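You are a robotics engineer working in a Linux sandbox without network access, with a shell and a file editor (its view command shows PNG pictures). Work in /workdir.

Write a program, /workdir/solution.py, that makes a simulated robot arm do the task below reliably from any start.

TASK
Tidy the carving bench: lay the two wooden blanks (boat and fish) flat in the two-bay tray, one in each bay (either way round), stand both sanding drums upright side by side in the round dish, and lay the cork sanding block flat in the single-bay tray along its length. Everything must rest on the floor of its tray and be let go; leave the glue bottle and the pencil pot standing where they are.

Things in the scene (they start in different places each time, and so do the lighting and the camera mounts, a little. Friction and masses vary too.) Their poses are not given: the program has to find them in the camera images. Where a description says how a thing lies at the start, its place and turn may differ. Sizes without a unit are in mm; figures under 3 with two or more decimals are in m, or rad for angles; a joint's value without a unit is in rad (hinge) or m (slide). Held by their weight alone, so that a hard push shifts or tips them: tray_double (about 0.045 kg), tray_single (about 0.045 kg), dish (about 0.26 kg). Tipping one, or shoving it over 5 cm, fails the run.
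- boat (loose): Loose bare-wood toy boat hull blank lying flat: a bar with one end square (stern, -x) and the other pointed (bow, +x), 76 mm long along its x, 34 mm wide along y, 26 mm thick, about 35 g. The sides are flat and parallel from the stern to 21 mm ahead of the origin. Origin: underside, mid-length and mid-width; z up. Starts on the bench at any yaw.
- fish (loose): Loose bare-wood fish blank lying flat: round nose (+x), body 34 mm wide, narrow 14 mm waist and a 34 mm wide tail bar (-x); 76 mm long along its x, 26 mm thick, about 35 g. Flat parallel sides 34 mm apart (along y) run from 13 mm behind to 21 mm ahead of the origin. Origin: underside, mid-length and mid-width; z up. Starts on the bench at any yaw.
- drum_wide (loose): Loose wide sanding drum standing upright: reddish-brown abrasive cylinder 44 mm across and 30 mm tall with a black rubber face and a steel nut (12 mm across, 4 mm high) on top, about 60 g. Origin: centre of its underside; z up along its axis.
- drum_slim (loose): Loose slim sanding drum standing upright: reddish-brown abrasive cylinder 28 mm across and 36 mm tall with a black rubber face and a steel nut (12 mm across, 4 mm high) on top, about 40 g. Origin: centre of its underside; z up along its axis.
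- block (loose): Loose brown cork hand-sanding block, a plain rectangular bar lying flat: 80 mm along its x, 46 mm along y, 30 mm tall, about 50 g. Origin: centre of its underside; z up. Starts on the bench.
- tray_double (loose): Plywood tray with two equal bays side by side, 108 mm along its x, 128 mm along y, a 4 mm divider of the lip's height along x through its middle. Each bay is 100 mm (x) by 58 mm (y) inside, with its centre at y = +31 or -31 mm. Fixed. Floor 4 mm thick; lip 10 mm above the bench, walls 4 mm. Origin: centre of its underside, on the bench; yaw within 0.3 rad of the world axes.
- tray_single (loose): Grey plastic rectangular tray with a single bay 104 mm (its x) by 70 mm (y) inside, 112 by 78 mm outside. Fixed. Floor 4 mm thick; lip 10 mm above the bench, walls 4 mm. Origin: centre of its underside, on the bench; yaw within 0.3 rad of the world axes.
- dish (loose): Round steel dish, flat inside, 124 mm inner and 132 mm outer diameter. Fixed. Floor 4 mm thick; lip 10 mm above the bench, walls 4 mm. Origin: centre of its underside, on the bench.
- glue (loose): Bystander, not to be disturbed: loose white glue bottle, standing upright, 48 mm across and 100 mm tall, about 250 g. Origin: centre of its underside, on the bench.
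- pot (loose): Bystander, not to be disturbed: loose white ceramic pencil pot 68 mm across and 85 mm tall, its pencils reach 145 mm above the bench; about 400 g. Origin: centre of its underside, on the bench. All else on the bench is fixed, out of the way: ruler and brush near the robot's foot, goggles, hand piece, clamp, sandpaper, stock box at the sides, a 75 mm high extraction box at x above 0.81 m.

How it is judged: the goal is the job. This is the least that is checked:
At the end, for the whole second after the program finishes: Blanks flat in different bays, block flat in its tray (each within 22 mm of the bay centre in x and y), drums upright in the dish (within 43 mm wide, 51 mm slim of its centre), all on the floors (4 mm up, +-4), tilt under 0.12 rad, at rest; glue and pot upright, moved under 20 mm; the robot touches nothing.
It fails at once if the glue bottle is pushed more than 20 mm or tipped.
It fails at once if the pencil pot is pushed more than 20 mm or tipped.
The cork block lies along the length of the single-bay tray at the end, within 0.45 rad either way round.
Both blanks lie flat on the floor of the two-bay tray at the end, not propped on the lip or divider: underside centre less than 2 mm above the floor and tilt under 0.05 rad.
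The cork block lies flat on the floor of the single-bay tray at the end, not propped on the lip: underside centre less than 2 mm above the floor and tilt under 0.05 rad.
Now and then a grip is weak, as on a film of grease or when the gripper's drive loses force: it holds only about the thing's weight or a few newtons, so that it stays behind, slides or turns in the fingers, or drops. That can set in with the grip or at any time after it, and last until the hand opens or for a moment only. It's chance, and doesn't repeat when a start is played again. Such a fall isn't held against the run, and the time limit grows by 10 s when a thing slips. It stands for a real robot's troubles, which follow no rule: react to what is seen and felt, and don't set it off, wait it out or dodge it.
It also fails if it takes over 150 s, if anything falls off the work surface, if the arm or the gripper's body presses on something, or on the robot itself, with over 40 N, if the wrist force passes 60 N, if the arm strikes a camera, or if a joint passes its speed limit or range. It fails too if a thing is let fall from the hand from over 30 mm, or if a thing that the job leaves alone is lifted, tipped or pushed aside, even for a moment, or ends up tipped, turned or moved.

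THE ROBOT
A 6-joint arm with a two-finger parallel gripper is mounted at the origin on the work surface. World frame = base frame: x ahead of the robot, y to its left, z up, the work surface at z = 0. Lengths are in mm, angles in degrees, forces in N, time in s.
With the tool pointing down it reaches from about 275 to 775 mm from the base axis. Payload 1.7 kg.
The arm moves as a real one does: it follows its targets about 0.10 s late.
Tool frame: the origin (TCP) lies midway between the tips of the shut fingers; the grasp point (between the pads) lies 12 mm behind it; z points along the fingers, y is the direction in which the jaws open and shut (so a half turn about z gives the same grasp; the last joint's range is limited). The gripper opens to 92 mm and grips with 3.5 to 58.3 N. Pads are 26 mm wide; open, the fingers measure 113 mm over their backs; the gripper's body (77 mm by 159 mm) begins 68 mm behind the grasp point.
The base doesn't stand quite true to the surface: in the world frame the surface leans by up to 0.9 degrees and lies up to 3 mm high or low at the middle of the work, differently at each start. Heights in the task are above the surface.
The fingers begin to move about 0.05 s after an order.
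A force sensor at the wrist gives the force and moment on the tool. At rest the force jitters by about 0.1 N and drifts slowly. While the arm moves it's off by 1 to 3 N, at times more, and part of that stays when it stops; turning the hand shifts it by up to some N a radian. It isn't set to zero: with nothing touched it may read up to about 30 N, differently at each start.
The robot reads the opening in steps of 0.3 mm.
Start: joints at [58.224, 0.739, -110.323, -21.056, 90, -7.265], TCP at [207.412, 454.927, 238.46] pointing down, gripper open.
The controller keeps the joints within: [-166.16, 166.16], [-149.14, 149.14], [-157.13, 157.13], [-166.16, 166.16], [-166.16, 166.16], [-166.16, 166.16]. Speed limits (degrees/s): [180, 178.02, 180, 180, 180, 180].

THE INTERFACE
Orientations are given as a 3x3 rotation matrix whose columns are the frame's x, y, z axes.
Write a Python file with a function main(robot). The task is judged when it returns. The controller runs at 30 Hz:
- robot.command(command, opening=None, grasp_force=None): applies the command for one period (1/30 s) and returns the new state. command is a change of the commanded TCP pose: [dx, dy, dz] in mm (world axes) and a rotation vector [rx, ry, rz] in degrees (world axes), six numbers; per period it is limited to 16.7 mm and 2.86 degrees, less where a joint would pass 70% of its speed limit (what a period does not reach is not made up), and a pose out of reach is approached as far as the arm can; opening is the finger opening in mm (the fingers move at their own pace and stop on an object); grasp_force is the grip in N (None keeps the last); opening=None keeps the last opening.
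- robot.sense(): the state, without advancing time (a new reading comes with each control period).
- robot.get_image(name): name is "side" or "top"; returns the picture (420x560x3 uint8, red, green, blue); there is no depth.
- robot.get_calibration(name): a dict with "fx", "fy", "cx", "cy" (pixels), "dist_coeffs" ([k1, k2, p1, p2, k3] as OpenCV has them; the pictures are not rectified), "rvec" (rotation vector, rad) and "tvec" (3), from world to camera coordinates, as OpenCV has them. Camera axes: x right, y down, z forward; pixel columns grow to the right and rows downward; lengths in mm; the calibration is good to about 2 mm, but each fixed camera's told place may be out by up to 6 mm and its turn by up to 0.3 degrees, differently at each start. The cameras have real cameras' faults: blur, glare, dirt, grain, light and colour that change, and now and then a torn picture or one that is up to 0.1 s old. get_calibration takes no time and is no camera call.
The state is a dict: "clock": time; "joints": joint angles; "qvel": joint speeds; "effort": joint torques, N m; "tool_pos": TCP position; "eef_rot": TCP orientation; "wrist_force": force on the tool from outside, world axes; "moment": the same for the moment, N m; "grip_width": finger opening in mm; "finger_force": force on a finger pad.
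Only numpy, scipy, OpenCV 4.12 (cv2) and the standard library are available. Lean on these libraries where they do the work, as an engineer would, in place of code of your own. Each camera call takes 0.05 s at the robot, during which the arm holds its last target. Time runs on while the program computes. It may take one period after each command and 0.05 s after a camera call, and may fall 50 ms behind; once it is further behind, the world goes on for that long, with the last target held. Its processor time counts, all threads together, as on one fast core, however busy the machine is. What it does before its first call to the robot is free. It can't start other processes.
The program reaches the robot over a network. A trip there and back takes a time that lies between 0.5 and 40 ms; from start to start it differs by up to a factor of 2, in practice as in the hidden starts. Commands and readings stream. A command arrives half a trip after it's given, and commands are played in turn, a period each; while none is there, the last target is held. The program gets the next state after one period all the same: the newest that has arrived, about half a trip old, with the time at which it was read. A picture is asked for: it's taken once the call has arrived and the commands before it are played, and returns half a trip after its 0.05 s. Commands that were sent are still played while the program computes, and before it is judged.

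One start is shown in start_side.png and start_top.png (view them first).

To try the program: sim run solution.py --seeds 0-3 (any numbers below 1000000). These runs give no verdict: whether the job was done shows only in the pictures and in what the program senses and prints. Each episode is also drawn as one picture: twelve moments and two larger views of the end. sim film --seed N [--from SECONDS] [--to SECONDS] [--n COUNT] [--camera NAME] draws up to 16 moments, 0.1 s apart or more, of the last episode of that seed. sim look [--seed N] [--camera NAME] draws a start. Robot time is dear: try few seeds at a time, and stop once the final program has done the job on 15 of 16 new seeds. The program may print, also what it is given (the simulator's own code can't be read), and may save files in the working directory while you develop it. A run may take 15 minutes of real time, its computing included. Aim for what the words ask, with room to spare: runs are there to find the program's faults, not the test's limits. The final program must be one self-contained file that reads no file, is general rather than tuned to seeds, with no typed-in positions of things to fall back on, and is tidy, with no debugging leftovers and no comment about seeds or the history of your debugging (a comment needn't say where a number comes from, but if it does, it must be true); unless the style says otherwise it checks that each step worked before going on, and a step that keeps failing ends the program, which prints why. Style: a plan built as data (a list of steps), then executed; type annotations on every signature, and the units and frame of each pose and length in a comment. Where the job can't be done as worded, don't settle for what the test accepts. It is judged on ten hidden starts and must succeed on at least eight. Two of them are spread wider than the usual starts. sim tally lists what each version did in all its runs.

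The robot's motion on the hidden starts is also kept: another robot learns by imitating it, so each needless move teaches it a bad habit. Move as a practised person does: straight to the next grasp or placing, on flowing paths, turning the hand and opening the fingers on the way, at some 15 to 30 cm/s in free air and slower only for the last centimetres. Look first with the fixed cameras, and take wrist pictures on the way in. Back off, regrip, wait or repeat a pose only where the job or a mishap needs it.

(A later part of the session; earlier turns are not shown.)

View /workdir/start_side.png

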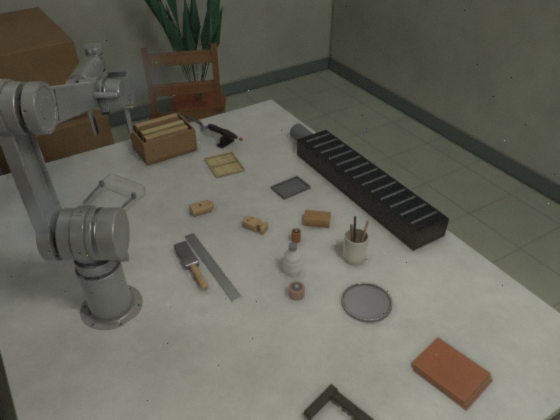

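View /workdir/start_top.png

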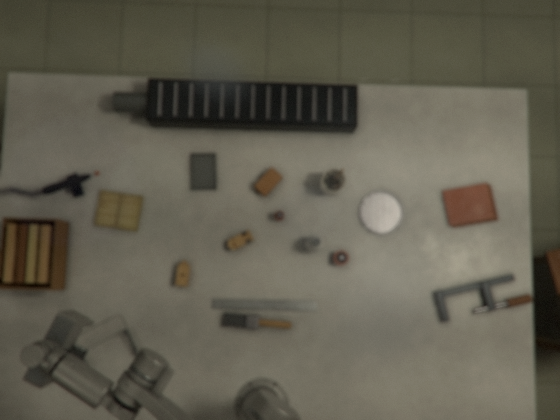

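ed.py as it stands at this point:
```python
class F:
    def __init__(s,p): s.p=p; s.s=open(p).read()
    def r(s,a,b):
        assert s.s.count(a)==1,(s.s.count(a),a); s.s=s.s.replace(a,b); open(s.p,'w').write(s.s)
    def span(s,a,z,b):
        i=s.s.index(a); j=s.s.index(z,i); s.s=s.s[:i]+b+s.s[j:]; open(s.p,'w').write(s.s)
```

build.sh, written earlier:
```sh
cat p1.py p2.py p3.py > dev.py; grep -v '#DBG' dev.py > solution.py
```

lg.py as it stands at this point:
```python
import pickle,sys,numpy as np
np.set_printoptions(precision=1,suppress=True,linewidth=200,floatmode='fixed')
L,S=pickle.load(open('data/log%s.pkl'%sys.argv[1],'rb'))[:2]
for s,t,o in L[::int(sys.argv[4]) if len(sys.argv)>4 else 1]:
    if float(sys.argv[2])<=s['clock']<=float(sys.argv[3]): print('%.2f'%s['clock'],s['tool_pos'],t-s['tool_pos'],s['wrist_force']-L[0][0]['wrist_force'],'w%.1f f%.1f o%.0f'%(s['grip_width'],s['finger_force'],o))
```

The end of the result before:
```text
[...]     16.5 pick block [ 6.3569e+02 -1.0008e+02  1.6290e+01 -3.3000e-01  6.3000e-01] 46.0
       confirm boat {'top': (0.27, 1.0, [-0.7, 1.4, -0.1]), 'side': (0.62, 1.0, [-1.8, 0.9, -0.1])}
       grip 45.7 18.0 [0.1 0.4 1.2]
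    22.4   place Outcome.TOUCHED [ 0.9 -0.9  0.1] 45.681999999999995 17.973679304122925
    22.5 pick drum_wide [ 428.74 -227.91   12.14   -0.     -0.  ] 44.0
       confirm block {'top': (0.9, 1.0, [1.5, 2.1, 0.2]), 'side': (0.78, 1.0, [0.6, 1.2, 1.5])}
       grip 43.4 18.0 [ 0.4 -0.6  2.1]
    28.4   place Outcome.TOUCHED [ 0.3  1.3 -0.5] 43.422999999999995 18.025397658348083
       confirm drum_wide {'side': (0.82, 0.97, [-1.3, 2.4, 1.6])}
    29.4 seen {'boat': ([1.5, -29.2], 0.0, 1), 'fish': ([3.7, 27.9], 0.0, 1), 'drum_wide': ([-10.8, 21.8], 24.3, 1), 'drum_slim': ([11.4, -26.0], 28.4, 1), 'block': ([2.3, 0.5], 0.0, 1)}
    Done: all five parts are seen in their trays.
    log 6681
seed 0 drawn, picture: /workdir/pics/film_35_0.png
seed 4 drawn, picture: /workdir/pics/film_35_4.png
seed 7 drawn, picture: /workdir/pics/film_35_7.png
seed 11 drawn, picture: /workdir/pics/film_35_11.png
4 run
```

```bash
cd /workdir; cat > ends.py <<'E'
import cv2,sys,numpy as np
R=[]
for f in sys.argv[1:]:
    im=cv2.imread(f)[675:];r=np.hstack([im[90:340,60:520],im[140:390,740:1090]]);cv2.putText(r,f[-10:-4],(5,20),0,.6,(0,255,255),2);R.append(r)
R+=[R[0]*0]*(len(R)%2)
cv2.imwrite('v.png',cv2.resize(np.vstack([np.hstack(R[i:i+2]) for i in range(0,len(R),2)]),None,fx=1.22,fy=1.22,interpolation=cv2.INTER_CUBIC))
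E
python3 ends.py pics/film_35_*.png; python3 lg.py 4431 12.9 13.9
cat > t5.py <<'E'
import pickle,glob,sys
from dev import *
for f in sys.argv[1:]:
  for rec in pickle.load(open('data/log%s.pkl'%f,'rb'))[1]:
    n,views,sc,cams,sh,pics,first=rec
    sc={k:Pose(*p) for k,p in sc.items()};p=sc.pop(n)
    for c in views:
        k=cams[c];cam=Camera(Pose(k[0],k[1]),k[2],k[3],BLUR[c]);o=[]
        lying=resting(n,p.pos,p.rot@turn(0,np.pi/2))
        for im,q in((pics,p),(first,p),(pics,lying)):
            s=Patch(n,q,cam,im[c].astype('f4'),sc,sh).fit(n,q);o.append('%.2f %4.1f'%(s.quality,np.linalg.norm(s.pose.pos-q.pos)))
        print(f,'%-10s %-5s'%(n,c),'present %s | absent %s | lying model %s'%tuple(o))
E
OPENBLAS_NUM_THREADS=1 python3 t5.py 13662 4431 9149 6681
```

View /workdir/v.png

```text
12.97 [518.6 -99.0  14.4] [-0.6  0.5 -2.3] [1.4 3.5 0.8] w31.4 f0.3 o0
13.00 [518.6 -99.1  14.4] [-0.7  0.5 -2.3] [0.0 0.9 1.8] w27.6 f18.0 o0
13.03 [518.7 -99.1  14.4] [-0.8  0.5 -2.3] [-0.3  1.3  3.0] w27.6 f18.0 o0
13.07 [518.8 -99.1  14.4] [-0.9  0.6 -2.0] [-0.6  1.2  4.1] w27.6 f18.0 o0
13.10 [518.9 -99.2  14.4] [-1.0  0.6 -1.3] [-0.7  1.5  4.8] w27.6 f18.0 o0
13.13 [519.0 -99.2  14.4] [-1.1  0.6  0.2] [-0.6  1.1  3.8] w27.6 f18.0 o0
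13.17 [519.0 -99.2  14.4] [-1.1  0.6  2.8] [-0.6  1.3  3.5] w27.6 f18.0 o0
13.20 [518.8 -99.1  14.3] [-0.9  0.6  6.4] [0.9 0.9 0.8] w27.6 f10.1 o0
13.23 [518.2 -98.9  14.2] [-0.2  0.4 11.0] [ 0.5  1.1 -0.9] w27.9 f3.7 o0
13.27 [517.4 -98.7  14.9] [ 0.5  0.1 15.4] [ 0.1  1.2 -1.1] w27.9 f2.7 o0
13.30 [516.9 -98.5  17.2] [ 1.0  0.0 18.3] [ 0.2  1.4 -1.2] w27.9 f2.5 o0
13.33 [516.9 -98.5  21.0] [ 1.1  0.3 19.1] [-0.6  1.4 -1.0] w27.9 f2.4 o0
13.37 [517.2 -98.6  25.9] [ 1.2  1.3 18.1] [-0.1  1.7 -0.8] w27.9 f2.4 o0
13.40 [517.7 -98.8  31.5] [ 1.3  3.7 15.8] [-0.0  1.3 -0.4] w27.9 f2.4 o0
13.43 [518.2 -98.9  37.0] [ 1.9  7.4 13.2] [0.6 1.1 0.1] w27.4 f2.1 o0
13.47 [518.7 -98.3  41.9] [ 3.0 11.8 10.6] [ 0.6 -0.1  0.8] w15.1 f0.0 o0
13.50 [519.2 -96.6  45.9] [ 3.8 14.1  8.4] [-0.3 -0.1  0.4] w7.5 f0.0 o0
13.53 [519.9 -93.6  49.2] [ 4.0 14.2  6.6] [0.2 0.2 0.2] w3.8 f0.0 o0
13.57 [520.9 -89.8  51.7] [ 3.5 12.4  5.0] [ 0.4  1.0 -0.0] w1.8 f0.0 o0
13.60 [522.1 -85.8  53.7] [2.7 9.4 3.4] [0.1 1.3 0.1] w1.0 f0.0 o0
13.63 [523.3 -82.3  55.3] [1.5 5.8 1.9] [0.3 1.9 0.2] w0.5 f0.0 o42
13.67 [524.2 -79.5  56.3] [0.6 3.1 1.1] [0.4 2.0 0.7] w0.5 f0.0 o42
13.70 [524.8 -77.8  56.9] [0.0 1.3 1.2] [0.5 1.9 0.2] w3.5 f0.0 o42
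13.73 [524.9 -76.9  57.1] [-0.1  0.4  2.6] [0.5 1.3 0.1] w9.5 f0.0 o42
13.77 [524.7 -76.4  57.1] [ 0.1 -0.1  5.1] [ 0.2  1.0 -0.4] w17.1 f0.0 o42
13.80 [524.3 -76.3  57.2] [ 0.5 -0.2  8.5] [ 0.5  0.8 -0.4] w25.1 f0.0 o42
13.83 [523.7 -76.1  57.9] [ 1.1 -0.4 12.4] [ 0.6  1.0 -0.6] w33.1 f0.0 o42
13.87 [523.1 -75.9  59.4] [ 1.6 -0.5 16.4] [ 0.5  0.9 -1.4] w37.6 f0.0 o42
13.90 [522.8 -75.8  62.2] [ 2.0 -0.6 20.1] [ 0.4  1.3 -1.2] w39.9 f0.0 o42
13662 drum_wide  top   present 0.81  3.1 | absent 0.43  4.5 | lying model 0.64  9.9
13662 boat       top   present 0.90  2.5 | absent 0.22 15.4 | lying model 0.91  5.9
13662 drum_slim  top   present 0.77  4.7 | absent 0.33 15.6 | lying model 0.74  1.7
13662 block      top   present 0.91  1.9 | absent 0.55  9.3 | lying model 0.79  1.4
13662 block      side  present 0.89  0.7 | absent 0.00  9.4 | lying model 0.56  8.0
13662 fish       side  present 0.82  2.0 | absent 0.00 15.1 | lying model 0.51  2.9
4431 drum_wide  side  present 0.80  2.2 | absent 0.07  9.3 | lying model 0.73  9.3
4431 boat       top   present 0.63  4.1 | absent 0.56  7.8 | lying model 0.56  4.0
4431 drum_slim  top   present 0.96  1.2 | absent 0.31  4.0 | lying model 0.90  1.5
4431 drum_slim  side  present 0.88  1.2 | absent 0.24 11.1 | lying model 0.71  9.2
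4431 block      top   present 0.74  2.6 | absent 0.43  4.2 | lying model 0.72  2.7
4431 block      side  present 0.67  2.5 | absent 0.00  5.0 | lying model 0.47 11.1
4431 fish       side  present 0.62  1.4 | absent 0.00  4.9 | lying model 0.33  7.6
9149 drum_slim  top   present 0.96  3.4 | absent 0.28 14.3 | lying model 0.84  8.6
9149 drum_slim  side  present 0.93  2.2 | absent 0.32  5.1 | lying model 0.76  4.7
9149 fish       top   present 0.88  3.8 | absent 0.35 15.5 | lying model 0.79  4.4
9149 fish       side  present 0.70  1.1 | absent 0.00  5.6 | lying model 0.31  8.2
9149 boat       top   present 0.89  2.4 | absent 0.45  1.8 | lying model 0.80  3.6
9149 block      top   present 0.96  3.4 | absent 0.48  4.1 | lying model 0.90  1.9
9149 block      side  present 0.79  2.7 | absent 0.00  5.3 | lying model 0.53 10.6
9149 drum_wide  side  present 0.87  1.6 | absent 0.00  8.2 | lying model 0.72  8.5
6681 drum_slim  top   present 0.94  3.6 | absent 0.36 21.4 | lying model 0.92  2.8
6681 fish       top   present 0.73  5.8 | absent 0.29 10.3 | lying model 0.66  2.6
6681 boat       top   present 0.27  1.5 | absent 0.03  7.3 | lying model 0.38  4.1
6681 boat       side  present 0.62  2.1 | absent 0.00  5.6 | lying model 0.45  2.7
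6681 block      top   present 0.90  2.6 | absent 0.00 16.4 | lying model 0.86  2.4
6681 block      side  present 0.78  2.0 | absent 0.00  6.8 | lying model 0.37  7.3
6681 drum_wide  side  present 0.82  3.2 | absent 0.00  5.1 | lying model 0.72  6.8
```

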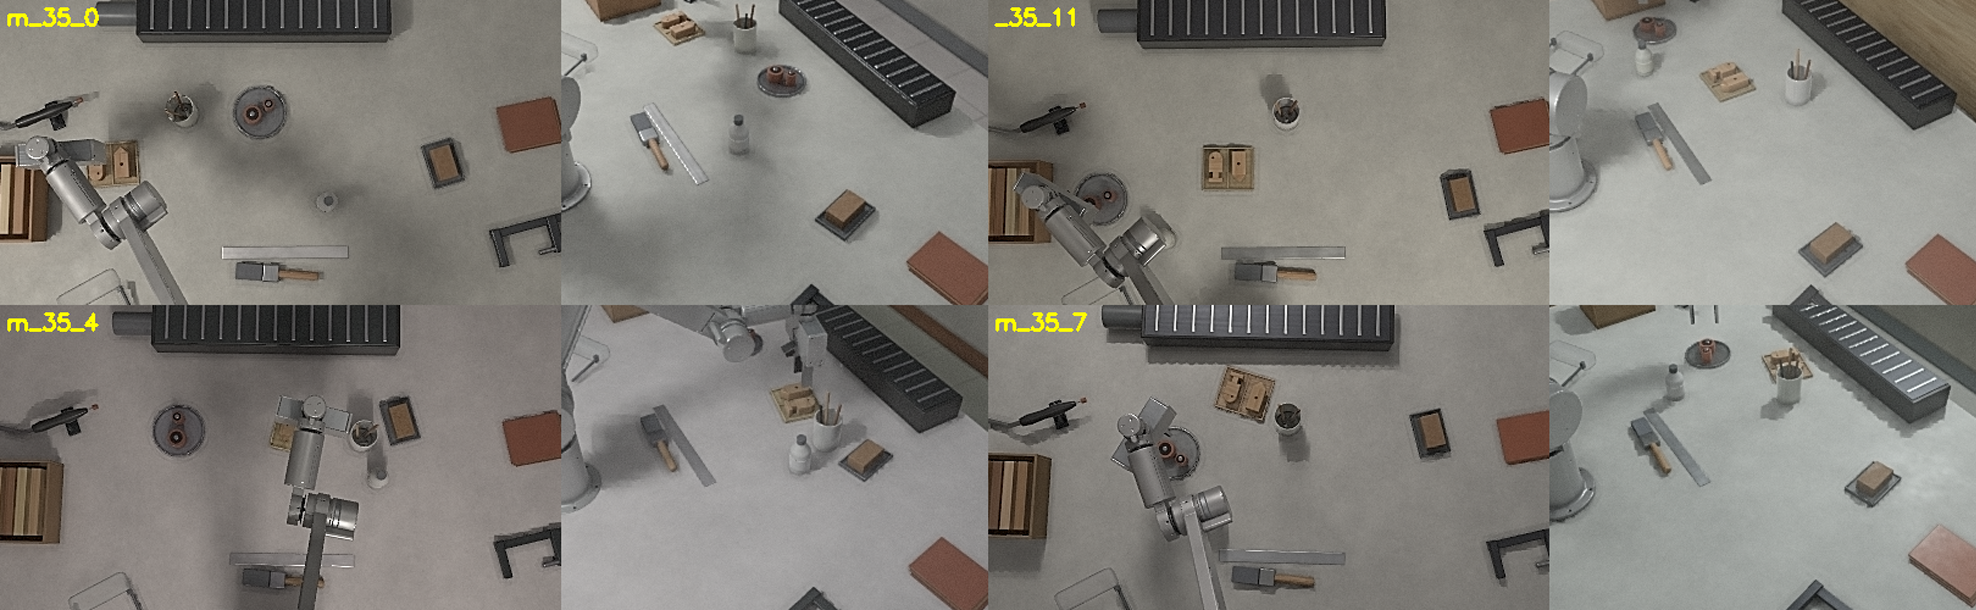

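```bash
cd /workdir; python3 - <<'E'
from ed import F
f=F('p2.py')
f.r("s.quality > 0.5 and s.visible > 0.5\n                and np","s.quality > PRESENT[c] and s.visible > 0.5\n                and np")
f.r("PENCILS = 60.0 ",'PRESENT = {"top": 0.62, "side": 0.45}  # quality of fit that an empty place does not reach\nPENCILS = 60.0 ')
f=F('p3.py')
f.r("        self.unseen[name] = Transfer(",'''        if released.pos[2] - goal.pos[2] > 4.5:
            raise Mishap("it touched down early")
        self.unseen[name] = Transfer(''')
E
cat > inject.py <<'E'

_send=Arm.send; _place=Job.place; ST={'n':None,'done':set()}
def send(self,t):
    o=self.opening
    if ST['n'] is not None:
        ST['n']+=1
        if 22<ST['n']<26 and o==0: self.opening=self.width+5
    _send(self,t); self.opening=o
def place(self,step,taken):
    ST['n']=None if step.part in ST['done'] else 0; ST['done'].add(step.part)
    try: _place(self,step,taken)
    finally: ST['n']=None
Arm.send=send; Job.place=place
E
sh build.sh; cat dev.py inject.py > droptest.py; sim run droptest.py --seeds 3,16 | grep -v confirm | cut -c1-230
```

```text
seed 3: ran (79.78 s, 6.62 s of it while the program computed)
  peaks (forces smoothed over 0.04 s; joint_speed as a share of its limit): {'wrist_N': 28.72, 'joint_speed': 0.55}
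  printed:
    0.0 pick drum_wide [ 432.42 -121.36   11.96    1.05   -0.  ] 44.0
       grip 43.4 18.1 [0.5 0.3 1.4]
    5.9   place Outcome.DROPPED [-55.7  64.5  41.8] 2.259 0.0
    drum_wide: it slipped out of the fingers; looking again
       cand drum_wide 0 0 [ 496. -204.] 0.83 [0.98, 0.94] 9.62
       cand drum_wide 0 3.1 [ 496. -204.] 0.83 [0.94, 0.61] 6.79
       cand drum_wide 0 0 [ 464. -312.] 0.33 [0.65, 0.8] 3.7
       cand drum_wide 0 3.1 [ 464. -312.] 0.33 [0.65, 0.76] 3.54
       cand drum_wide 1.6 0 [ 496. -204.] 0.77 [0.96, 0.56] 6.64
       cand drum_wide 1.6 0 [ 476. -244.] 0.31 [0.56, 0.6] 2.47
    7.4 seen {'boat': ([-26.7, -134.7], 40.7, 1), 'fish': ([-55.3, -328.3], 69.5, 1), 'drum_wide': ([-116.8, 136.5], 179.6, 1), 'drum_slim': ([-278.2, 43.1], 281.5, 1), 'block': ([-107.6, -170.8], -78.3, 1)}
    7.4 pick drum_wide [ 498.57 -199.62   12.62    1.05   -0.  ] 44.0
       grip 43.4 18.1 [0.6 0.4 2.1]
    11.5   place Outcome.TOUCHED [ 0.4 -0.3 -0.2] 43.422999999999995 18.015592396259308
    11.7 pick drum_slim [ 337.17 -293.01   12.36    1.05   -0.  ] 28.0
       grip 27.6 16.5 [ 0.7 -0.1  2.2]
    15.0   place Outcome.DROPPED [-139.6  -12.6   39.8] 0.502 0.0
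    drum_slim: it slipped out of the fingers; looking again
       cand drum_slim 0 0 [ 388. -348.] 0.68 [0.85, 0.68] 5.52
       cand drum_slim 0 3.1 [ 388. -348.] 0.68 [0.83, 0.66] 5.31
       cand drum_slim 0 0 [ 488. -344.] 0.41 [0.74, 0.61] 3.88
       cand drum_slim 0 3.1 [ 488. -344.] 0.41 [0.72, 0.55] 3.64
       cand drum_slim 1.6 0 [ 388. -348.] 0.84 [0.91, 0.97] 8.72
       cand drum_slim 1.6 0 [ 728. -108.] 0.38 [0.33, 0.85] 2.6
    16.5 seen {'boat': ([-26.7, -134.6], 40.7, 1), 'fish': ([-55.2, -328.1], 69.5, 1), 'drum_wide': ([-8.5, 17.0], 19.0, 1), 'drum_slim': ([-236.5, 2.6], 236.5, 0), 'block': ([-107.5, -170.8], -78.3, 1)}
    16.5 pick drum_slim [ 391.86 -341.87   13.7    -0.56    0.99] 28.0
       grip 27.4 18.1 [0.5 0.3 0.9]
    23.8   place Outcome.TOUCHED [ 0.8 -0.2 -0.8] 27.107999999999997 17.897655854467303
    23.9 pick block [ 560.96 -116.76   12.69    1.95   -0.  ] 46.0
       grip 45.7 18.5 [1.3 0.8 2.6]
    27.4   place Outcome.DROPPED [-40.5 -97.8  40. ] 1.255 0.0
    block: it slipped out of the fingers; looking again
       cand block 0 0 [580. -84.] 0.88 [0.96, 0.95] 9.42
       cand block 0 0 [ 576. -128.] 0.46 [0.63, 0.73] 3.87
       cand block 1.6 0 [580. -84.] 0.75 [0.91, 0.8] 6.58
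       cand block 1.6 3.1 [580. -84.] 0.75 [0.91, 0.8] 6.58
       cand block 1.6 0 [ 572. -128.] 0.47 [0.58, 0.8] 3.78
       cand block 1.6 3.1 [ 572. -128.] 0.47 [0.58, 0.8] 3.78
    28.7 seen {'boat': ([-26.7, -134.6], 40.7, 1), 'fish': ([-55.3, -328.1], 69.5, 1), 'drum_wide': ([-8.7, 17.3], 19.3, 1), 'drum_slim': ([13.1, -21.9], 25.5, 1), 'block': ([-81.1, -139.0], 74.2, 1)}
    28.7 pick block [581.58 -82.47  11.8    1.47  -0.  ] 46.0
       grip 45.7 18.0 [-0.2  0.6  0.3]
    34.0   place Outcome.ARRIVED [ 0.1  0.1 -3.4] 45.93299999999999 8.288637399673462
    34.2 pick fish [426.42 -23.67  10.04   1.11  -0.  ] 34.0
       grip 33.9 19.9 [0.7 0.6 1.4]
    37.4   place Outcome.DROPPED [ -34.7 -134.4   42. ] 1.004 0.0
    fish: it slipped out of the fingers; looking again
       cand fish 0 0 [452.  68.] 0.78 [0.96, 0.93] 8.76
       cand fish 0 0 [420.  36.] 0.51 [0.59, 0.62] 3.63
       cand fish 1.6 0 [448.  64.] 0.73 [0.9, 0.83] 6.45
       cand fish 1.6 3.1 [448.  64.] 0.73 [0.91, 0.81] 6.56
       cand fish 1.6 0 [416.  32.] 0.5 [0.77, 0.73] 4.18
       cand fish 1.6 3.1 [416.  32.] 0.5 [0.74, 0.73] 4.08
    38.8 seen {'boat': ([-26.5, -134.7], 40.7, 1), 'fish': ([-38.2, -234.6], 49.8, 1), 'drum_wide': ([-8.4, 17.0], 18.9, 1), 'drum_slim': ([12.7, -22.4], 25.8, 1), 'block': ([4.6, -4.3], 0.0, 1)}
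    38.8 pick fish [452.42  71.74   8.87   0.76  -0.  ] 34.0
       grip 33.9 18.0 [-0.2  0.5  0.5]
    43.7   place Outcome.TOUCHED [1.  0.3 1.1] 33.885 17.99517720937729
    43.8 pick boat [474.43 169.86   9.09   0.61  -0.  ] 34.0
       grip 33.9 18.0 [0.6 0.7 2.2]
    46.9   place Outcome.DROPPED [ -4.7 -29.6  70.8] 1.004 0.0
    boat: it slipped out of the fingers; looking again
       cand boat 0 0 [508. 196.] 0.68 [0.83, 0.85] 6.1
       cand boat 0 0 [464. 192.] 0.44 [0.66, 0.45] 3.15
       cand boat 1.6 0 [504. 196.] 0.69 [0.92, 0.88] 6.83
       cand boat 1.6 3.1 [504. 196.] 0.69 [0.92, 0.88] 6.87
       cand boat 1.6 0 [460. 192.] 0.41 [0.63, 0.19] 2.24
       cand boat 1.6 3.1 [460. 192.] 0.41 [0.64, 0.23] 2.3
    48.4 seen {'boat': ([-4.1, -88.4], 10.2, 0), 'fish': ([1.0, -30.6], 0.0, 1), 'drum_wide': ([-8.4, 17.0], 18.9, 1), 'drum_slim': ([12.7, -22.4], 25.8, 1), 'block': ([4.6, -4.3], 0.0, 1)}
    48.4 pick boat [502.44 201.27  13.77   1.64  -0.79] 76.0
       grip 75.0 17.9 [0.4 0.7 2. ]
    54.6   place Outcome.TOUCHED [0.9 0.4 0.4] 74.79799999999999 17.99844910558022
       cand boat 0 0 [476. 412.] 0.55 [0.49, 0.63] 3.66
       cand boat 0 0 [444. 380.] 0.44 [0.6, 0.52] 3.19
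       cand boat 1.6 0 [468. 408.] 0.52 [0.59, 0.52] 3.18
       cand boat 1.6 3.1 [468. 408.] 0.52 [0.57, 0.51] 3.14
       cand boat 1.6 0 [252. 252.] 0.43 [0.57, 0.61] 2.51
       cand boat 1.6 3.1 [252. 252.] 0.43 [0.57, 0.62] 2.53
       cand boat 0 0 [312. 440.] 0.38 [0.57, 0.25] 2.04
       cand boat 0 0 [352. 420.] 0.31 [0.43, 0.37] 1.72
       cand boat 1.6 0 [316. 440.] 0.35 [0.58, 0.19] 1.62
       cand boat 1.6 3.1 [316. 440.] 0.35 [0.63, 0.16] 1.71
       cand boat 1.6 0 [380. 448.] 0.29 [0.75, 0.39] 2.18
       cand boat 1.6 3.1 [380. 448.] 0.29 [0.78, 0.28] 2.18
       cand boat 0 0 [400. -28.] 0.39 [0.75, 0.74] 3.05
       cand boat 0 0 [520.  88.] 0.35 [0.6, 0.5] 2.02
       cand boat 1.6 0 [400. -32.] 0.4 [0.79, 0.78] 3.1
       cand boat 1.6 3.1 [400. -32.] 0.4 [0.79, 0.75] 3.03
       cand boat 1.6 0 [604. 332.] 0.38 [0.11, 0.74] 2.05
       cand boat 1.6 3.1 [604. 332.] 0.38 [0.09, 0.72] 1.93
    65.3 seen {'boat': ([-57.7, -316.6], -16.8, 0), 'fish': ([1.6, -30.9], 0.0, 1), 'drum_wide': ([-8.3, 17.0], 18.9, 1), 'drum_slim': ([12.7, -22.4], 25.8, 1), 'block': ([4.7, -4.5], 0.0, 1)}
    65.3 pick boat [419.74 -18.94  12.92   1.17  -0.79] 76.0
    boat: the fingers met something on the way in; looking again
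       cand boat 0 0 [392. -80.] 0.69 [0.9, 0.76] 6.35
       cand boat 0 0 [440. -12.] 0.56 [0.85, 0.57] 4.91
       cand boat 1.6 0 [392. -80.] 0.72 [0.97, 0.8] 7.42
       cand boat 1.6 3.1 [392. -80.] 0.72 [0.96, 0.8] 7.35
       cand boat 1.6 0 [440. -16.] 0.53 [0.89, 0.64] 4.93
       cand boat 1.6 3.1 [440. -16.] 0.53 [0.87, 0.66] 4.89
    69.2 seen {'boat': ([-79.6, -395.4], -16.7, 0), 'fish': ([1.6, -30.9], 0.0, 1), 'drum_wide': ([-8.3, 17.0], 18.9, 1), 'drum_slim': ([12.7, -22.4], 25.8, 1), 'block': ([4.8, -4.5], 0.0, 1)}
    69.2 pick boat [399.31 -72.35  12.52   1.18   0.79] 76.0
       grip 75.0 18.0 [-0.4  0.7 -0.1]
    76.2   place Outcome.TOUCHED [ 0.3  0.2 -2.9] 75.04899999999999 18.004441414377652
    77.9 seen {'boat': ([-0.7, 29.0], -0.0, 1), 'fish': ([1.6, -31.6], 0.0, 1), 'drum_wide': ([-8.3, 17.0], 18.9, 1), 'drum_slim': ([12.6, -22.3], 25.6, 1), 'block': ([4.7, -4.7], 0.0, 1)}
    Done: all five parts are seen in their trays.
    log 4523
seed 16: ran (60.07 s, 4.8 s of it while the program computed)
  peaks (forces smoothed over 0.04 s; joint_speed as a share of its limit): {'wrist_N': 12.16, 'joint_speed': 0.46}
  printed:
    0.0 pick drum_wide [467.78  30.21  12.29   1.05  -0.  ] 44.0
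       grip 43.7 18.0 [0.5 0.1 1.5]
    5.7   place Outcome.DROPPED [-82.7 155.7  40.7] 2.259 0.0
    drum_wide: it slipped out of the fingers; looking again
       cand drum_wide 0 0 [516. -80.] 0.86 [0.99, 0.98] 11.38
       cand drum_wide 0 3.1 [516. -80.] 0.86 [0.93, 0.9] 8.3
       cand drum_wide 0 0 [436.  84.] 0.34 [0.6, 0.28] 1.99
       cand drum_wide 0 3.1 [436.  84.] 0.34 [0.6, 0.21] 1.93
       cand drum_wide 1.6 0 [516. -84.] 0.83 [0.96, 0.88] 8.08
       cand drum_wide 1.6 0 [436.  84.] 0.34 [0.66, 0.29] 1.87
    7.2 seen {'boat': ([8.4, 262.2], -84.1, 1), 'fish': ([15.2, 677.7], 0.4, 1), 'drum_wide': ([-129.1, 215.0], 250.8, 1), 'drum_slim': ([-219.7, -46.3], 224.5, 1), 'block': ([-2.3, 358.2], 46.2, 1)}
    7.2 pick drum_wide [516.53 -81.6   13.06   1.57  -0.  ] 44.0
       grip 43.7 18.0 [0.  0.7 0.3]
    11.6   place Outcome.TOUCHED [ 0.5 -0.5 -0.7] 43.674 18.012557923793793
    11.8 pick boat [ 468.56 -214.61   13.95    1.62   -0.  ] 34.0
       grip 33.9 19.6 [0.6 0.3 2.1]
    14.9   place Outcome.DROPPED [ 52.  113.7  39.6] 1.004 0.0
    boat: it slipped out of the fingers; looking again
       cand boat 0 0 [ 512. -300.] 0.83 [0.97, 0.97] 10.23
       cand boat 0 0 [ 532. -260.] 0.47 [0.9, 0.05] 4.08
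       cand boat 1.6 0 [ 512. -300.] 0.81 [0.93, 0.87] 7.64
       cand boat 1.6 3.1 [ 512. -300.] 0.81 [0.92, 0.91] 7.73
       cand boat 1.6 0 [ 500. -344.] 0.44 [0.92, 0.67] 5.02
       cand boat 1.6 3.1 [ 500. -344.] 0.44 [0.8, 0.68] 4.15
    16.2 seen {'boat': ([55.4, 172.3], 67.9, 1), 'fish': ([14.9, 677.2], 0.4, 1), 'drum_wide': ([-8.3, 17.1], 19.0, 1), 'drum_slim': ([-219.6, -46.2], 224.4, 1), 'block': ([-2.4, 357.8], 46.2, 1)}
    16.2 pick boat [ 509.12 -306.68   14.57    1.13   -0.  ] 34.0
       grip 33.9 18.0 [-0.  -0.1  1. ]
    21.3   place Outcome.TOUCHED [ 0.8 -0.3 -0.1] 33.885 17.9880291223526
    21.5 pick drum_slim [ 424.47 -342.61   14.8    -1.05   -0.  ] 28.0
       grip 27.6 17.4 [-0.1 -0.3  2. ]
    24.2   place Outcome.DROPPED [-215.   -32.    40.8] 0.502 0.0
    drum_slim: it slipped out of the fingers; looking again
       cand drum_slim 0 0 [ 424. -336.] 0.8 [0.98, 0.98] 10.55
       cand drum_slim 0 3.1 [ 424. -336.] 0.8 [0.96, 0.94] 9.09
       cand drum_slim 0 0 [432. -28.] 0.3 [0.31, 0.9] 3.07
       cand drum_slim 0 3.1 [432. -28.] 0.3 [0.3, 0.86] 2.68
       cand drum_slim 1.6 0 [ 424. -332.] 0.78 [0.92, 0.9] 7.61
       cand drum_slim 1.6 0 [436. -28.] 0.29 [0.46, 0.91] 3.05
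    25.8 seen {'boat': ([4.0, 25.7], 0.0, 1), 'fish': ([14.5, 677.4], 0.4, 1), 'drum_wide': ([-8.5, 17.0], 19.0, 1), 'drum_slim': ([-222.0, -46.2], 226.7, 1), 'block': ([-2.7, 357.8], 46.2, 1)}
    25.8 pick drum_slim [ 422.44 -338.2    14.49   -1.05   -0.  ] 28.0
       grip 27.6 18.0 [0.5 0.4 1.2]
    30.6   place Outcome.TOUCHED [ 0.4 -0.1 -0.7] 27.609999999999996 17.995965778827667
    30.8 pick block [597.59 352.05  11.3    0.76  -0.  ] 46.0
       grip 45.7 18.0 [0.  0.6 1.9]
    36.0   place Outcome.DROPPED [-68.3 233.4  92.1] 1.255 0.0
    block: it slipped out of the fingers; looking again
       cand block 0 0 [536. 292.] 0.88 [0.95, 0.98] 9.95
       cand block 0 0 [500. 264.] 0.51 [0.77, 0.97] 6.65
       cand block 1.6 0 [532. 288.] 0.8 [0.91, 0.86] 7.02
       cand block 1.6 3.1 [532. 288.] 0.8 [0.91, 0.86] 7.02
       cand block 1.6 0 [552. 328.] 0.47 [0.0, 0.17] 1.5
       cand block 1.6 3.1 [552. 328.] 0.47 [0.0, 0.17] 1.5
    37.7 seen {'boat': ([4.2, 26.2], 0.0, 1), 'fish': ([14.7, 677.5], 0.4, 1), 'drum_wide': ([-8.2, 17.0], 18.9, 1), 'drum_slim': ([14.5, -25.7], 29.5, 1), 'block': ([-62.5, 293.7], 40.2, 1)}
    37.7 pick block [ 5.3441e+02  2.9070e+02  1.2680e+01  6.5000e-01 -2.1000e-01] 46.0
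       grip 45.9 18.0 [-0.7  0.5 -0.3]
    42.9   place Outcome.TOUCHED [ 1.5 -0.4  0.2] 45.93299999999999 17.939459681510925
    43.0 pick fish [ 4.9617e+02  2.0361e+02  1.1910e+01 -5.0000e-02 -0.0000e+00] 34.0
       grip 33.9 20.2 [ 0.6 -0.1  1.7]
    46.3   place Outcome.DROPPED [ 42.  551.9  65.6] 1.004 0.0
    fish: it slipped out of the fingers; looking again
       cand fish 0 0 [472. 104.] 0.82 [0.94, 0.96] 9.18
       cand fish 0 0 [428. 100.] 0.4 [0.25, 0.61] 2.65
       cand fish 1.6 0 [468. 100.] 0.78 [0.92, 0.9] 7.48
       cand fish 1.6 3.1 [468. 100.] 0.78 [0.92, 0.89] 7.43
       cand fish 1.6 0 [512. 104.] 0.42 [0.22, 0.31] 1.85
       cand fish 1.6 3.1 [512. 104.] 0.42 [0.2, 0.24] 1.73
       cand fish 0 0 [472. 104.] 0.83 [0.94, 0.96] 9.32
       cand fish 0 0 [428. 100.] 0.42 [0.26, 0.6] 2.78
       cand fish 1.6 0 [468. 100.] 0.79 [0.92, 0.9] 7.62
       cand fish 1.6 3.1 [468. 100.] 0.79 [0.92, 0.89] 7.59
       cand fish 1.6 0 [512. 104.] 0.42 [0.33, 0.31] 2.03
       cand fish 1.6 3.1 [512. 104.] 0.42 [0.31, 0.24] 1.91
    50.4 seen {'boat': ([4.3, 26.2], 0.0, 1), 'fish': ([-5.1, 573.8], 1.7, 1), 'drum_wide': ([-8.2, 17.1], 18.9, 1), 'drum_slim': ([14.4, -25.8], 29.5, 1), 'block': ([2.1, -0.7], 0.0, 1)}
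    50.4 pick fish [ 4.7056e+02  1.0133e+02  1.2260e+01 -3.0000e-02 -0.0000e+00] 34.0
       grip 33.9 18.0 [ 0.3 -0.9  1. ]
    56.9   place Outcome.TOUCHED [ 1.  -0.6  0.2] 33.885 17.998647093772888
    58.2 seen {'boat': ([4.3, 25.8], 0.0, 1), 'fish': ([1.6, -32.8], 0.0, 1), 'drum_wide': ([-8.2, 17.0], 18.9, 1), 'drum_slim': ([14.3, -25.8], 29.5, 1), 'block': ([2.1, -0.8], 0.0, 1)}
    Done: all five parts are seen in their trays.
    log 9184
seed 3 drawn, picture: /workdir/pics/film_37_3.png
seed 16 drawn, picture: /workdir/pics/film_37_16.png
2 run
```

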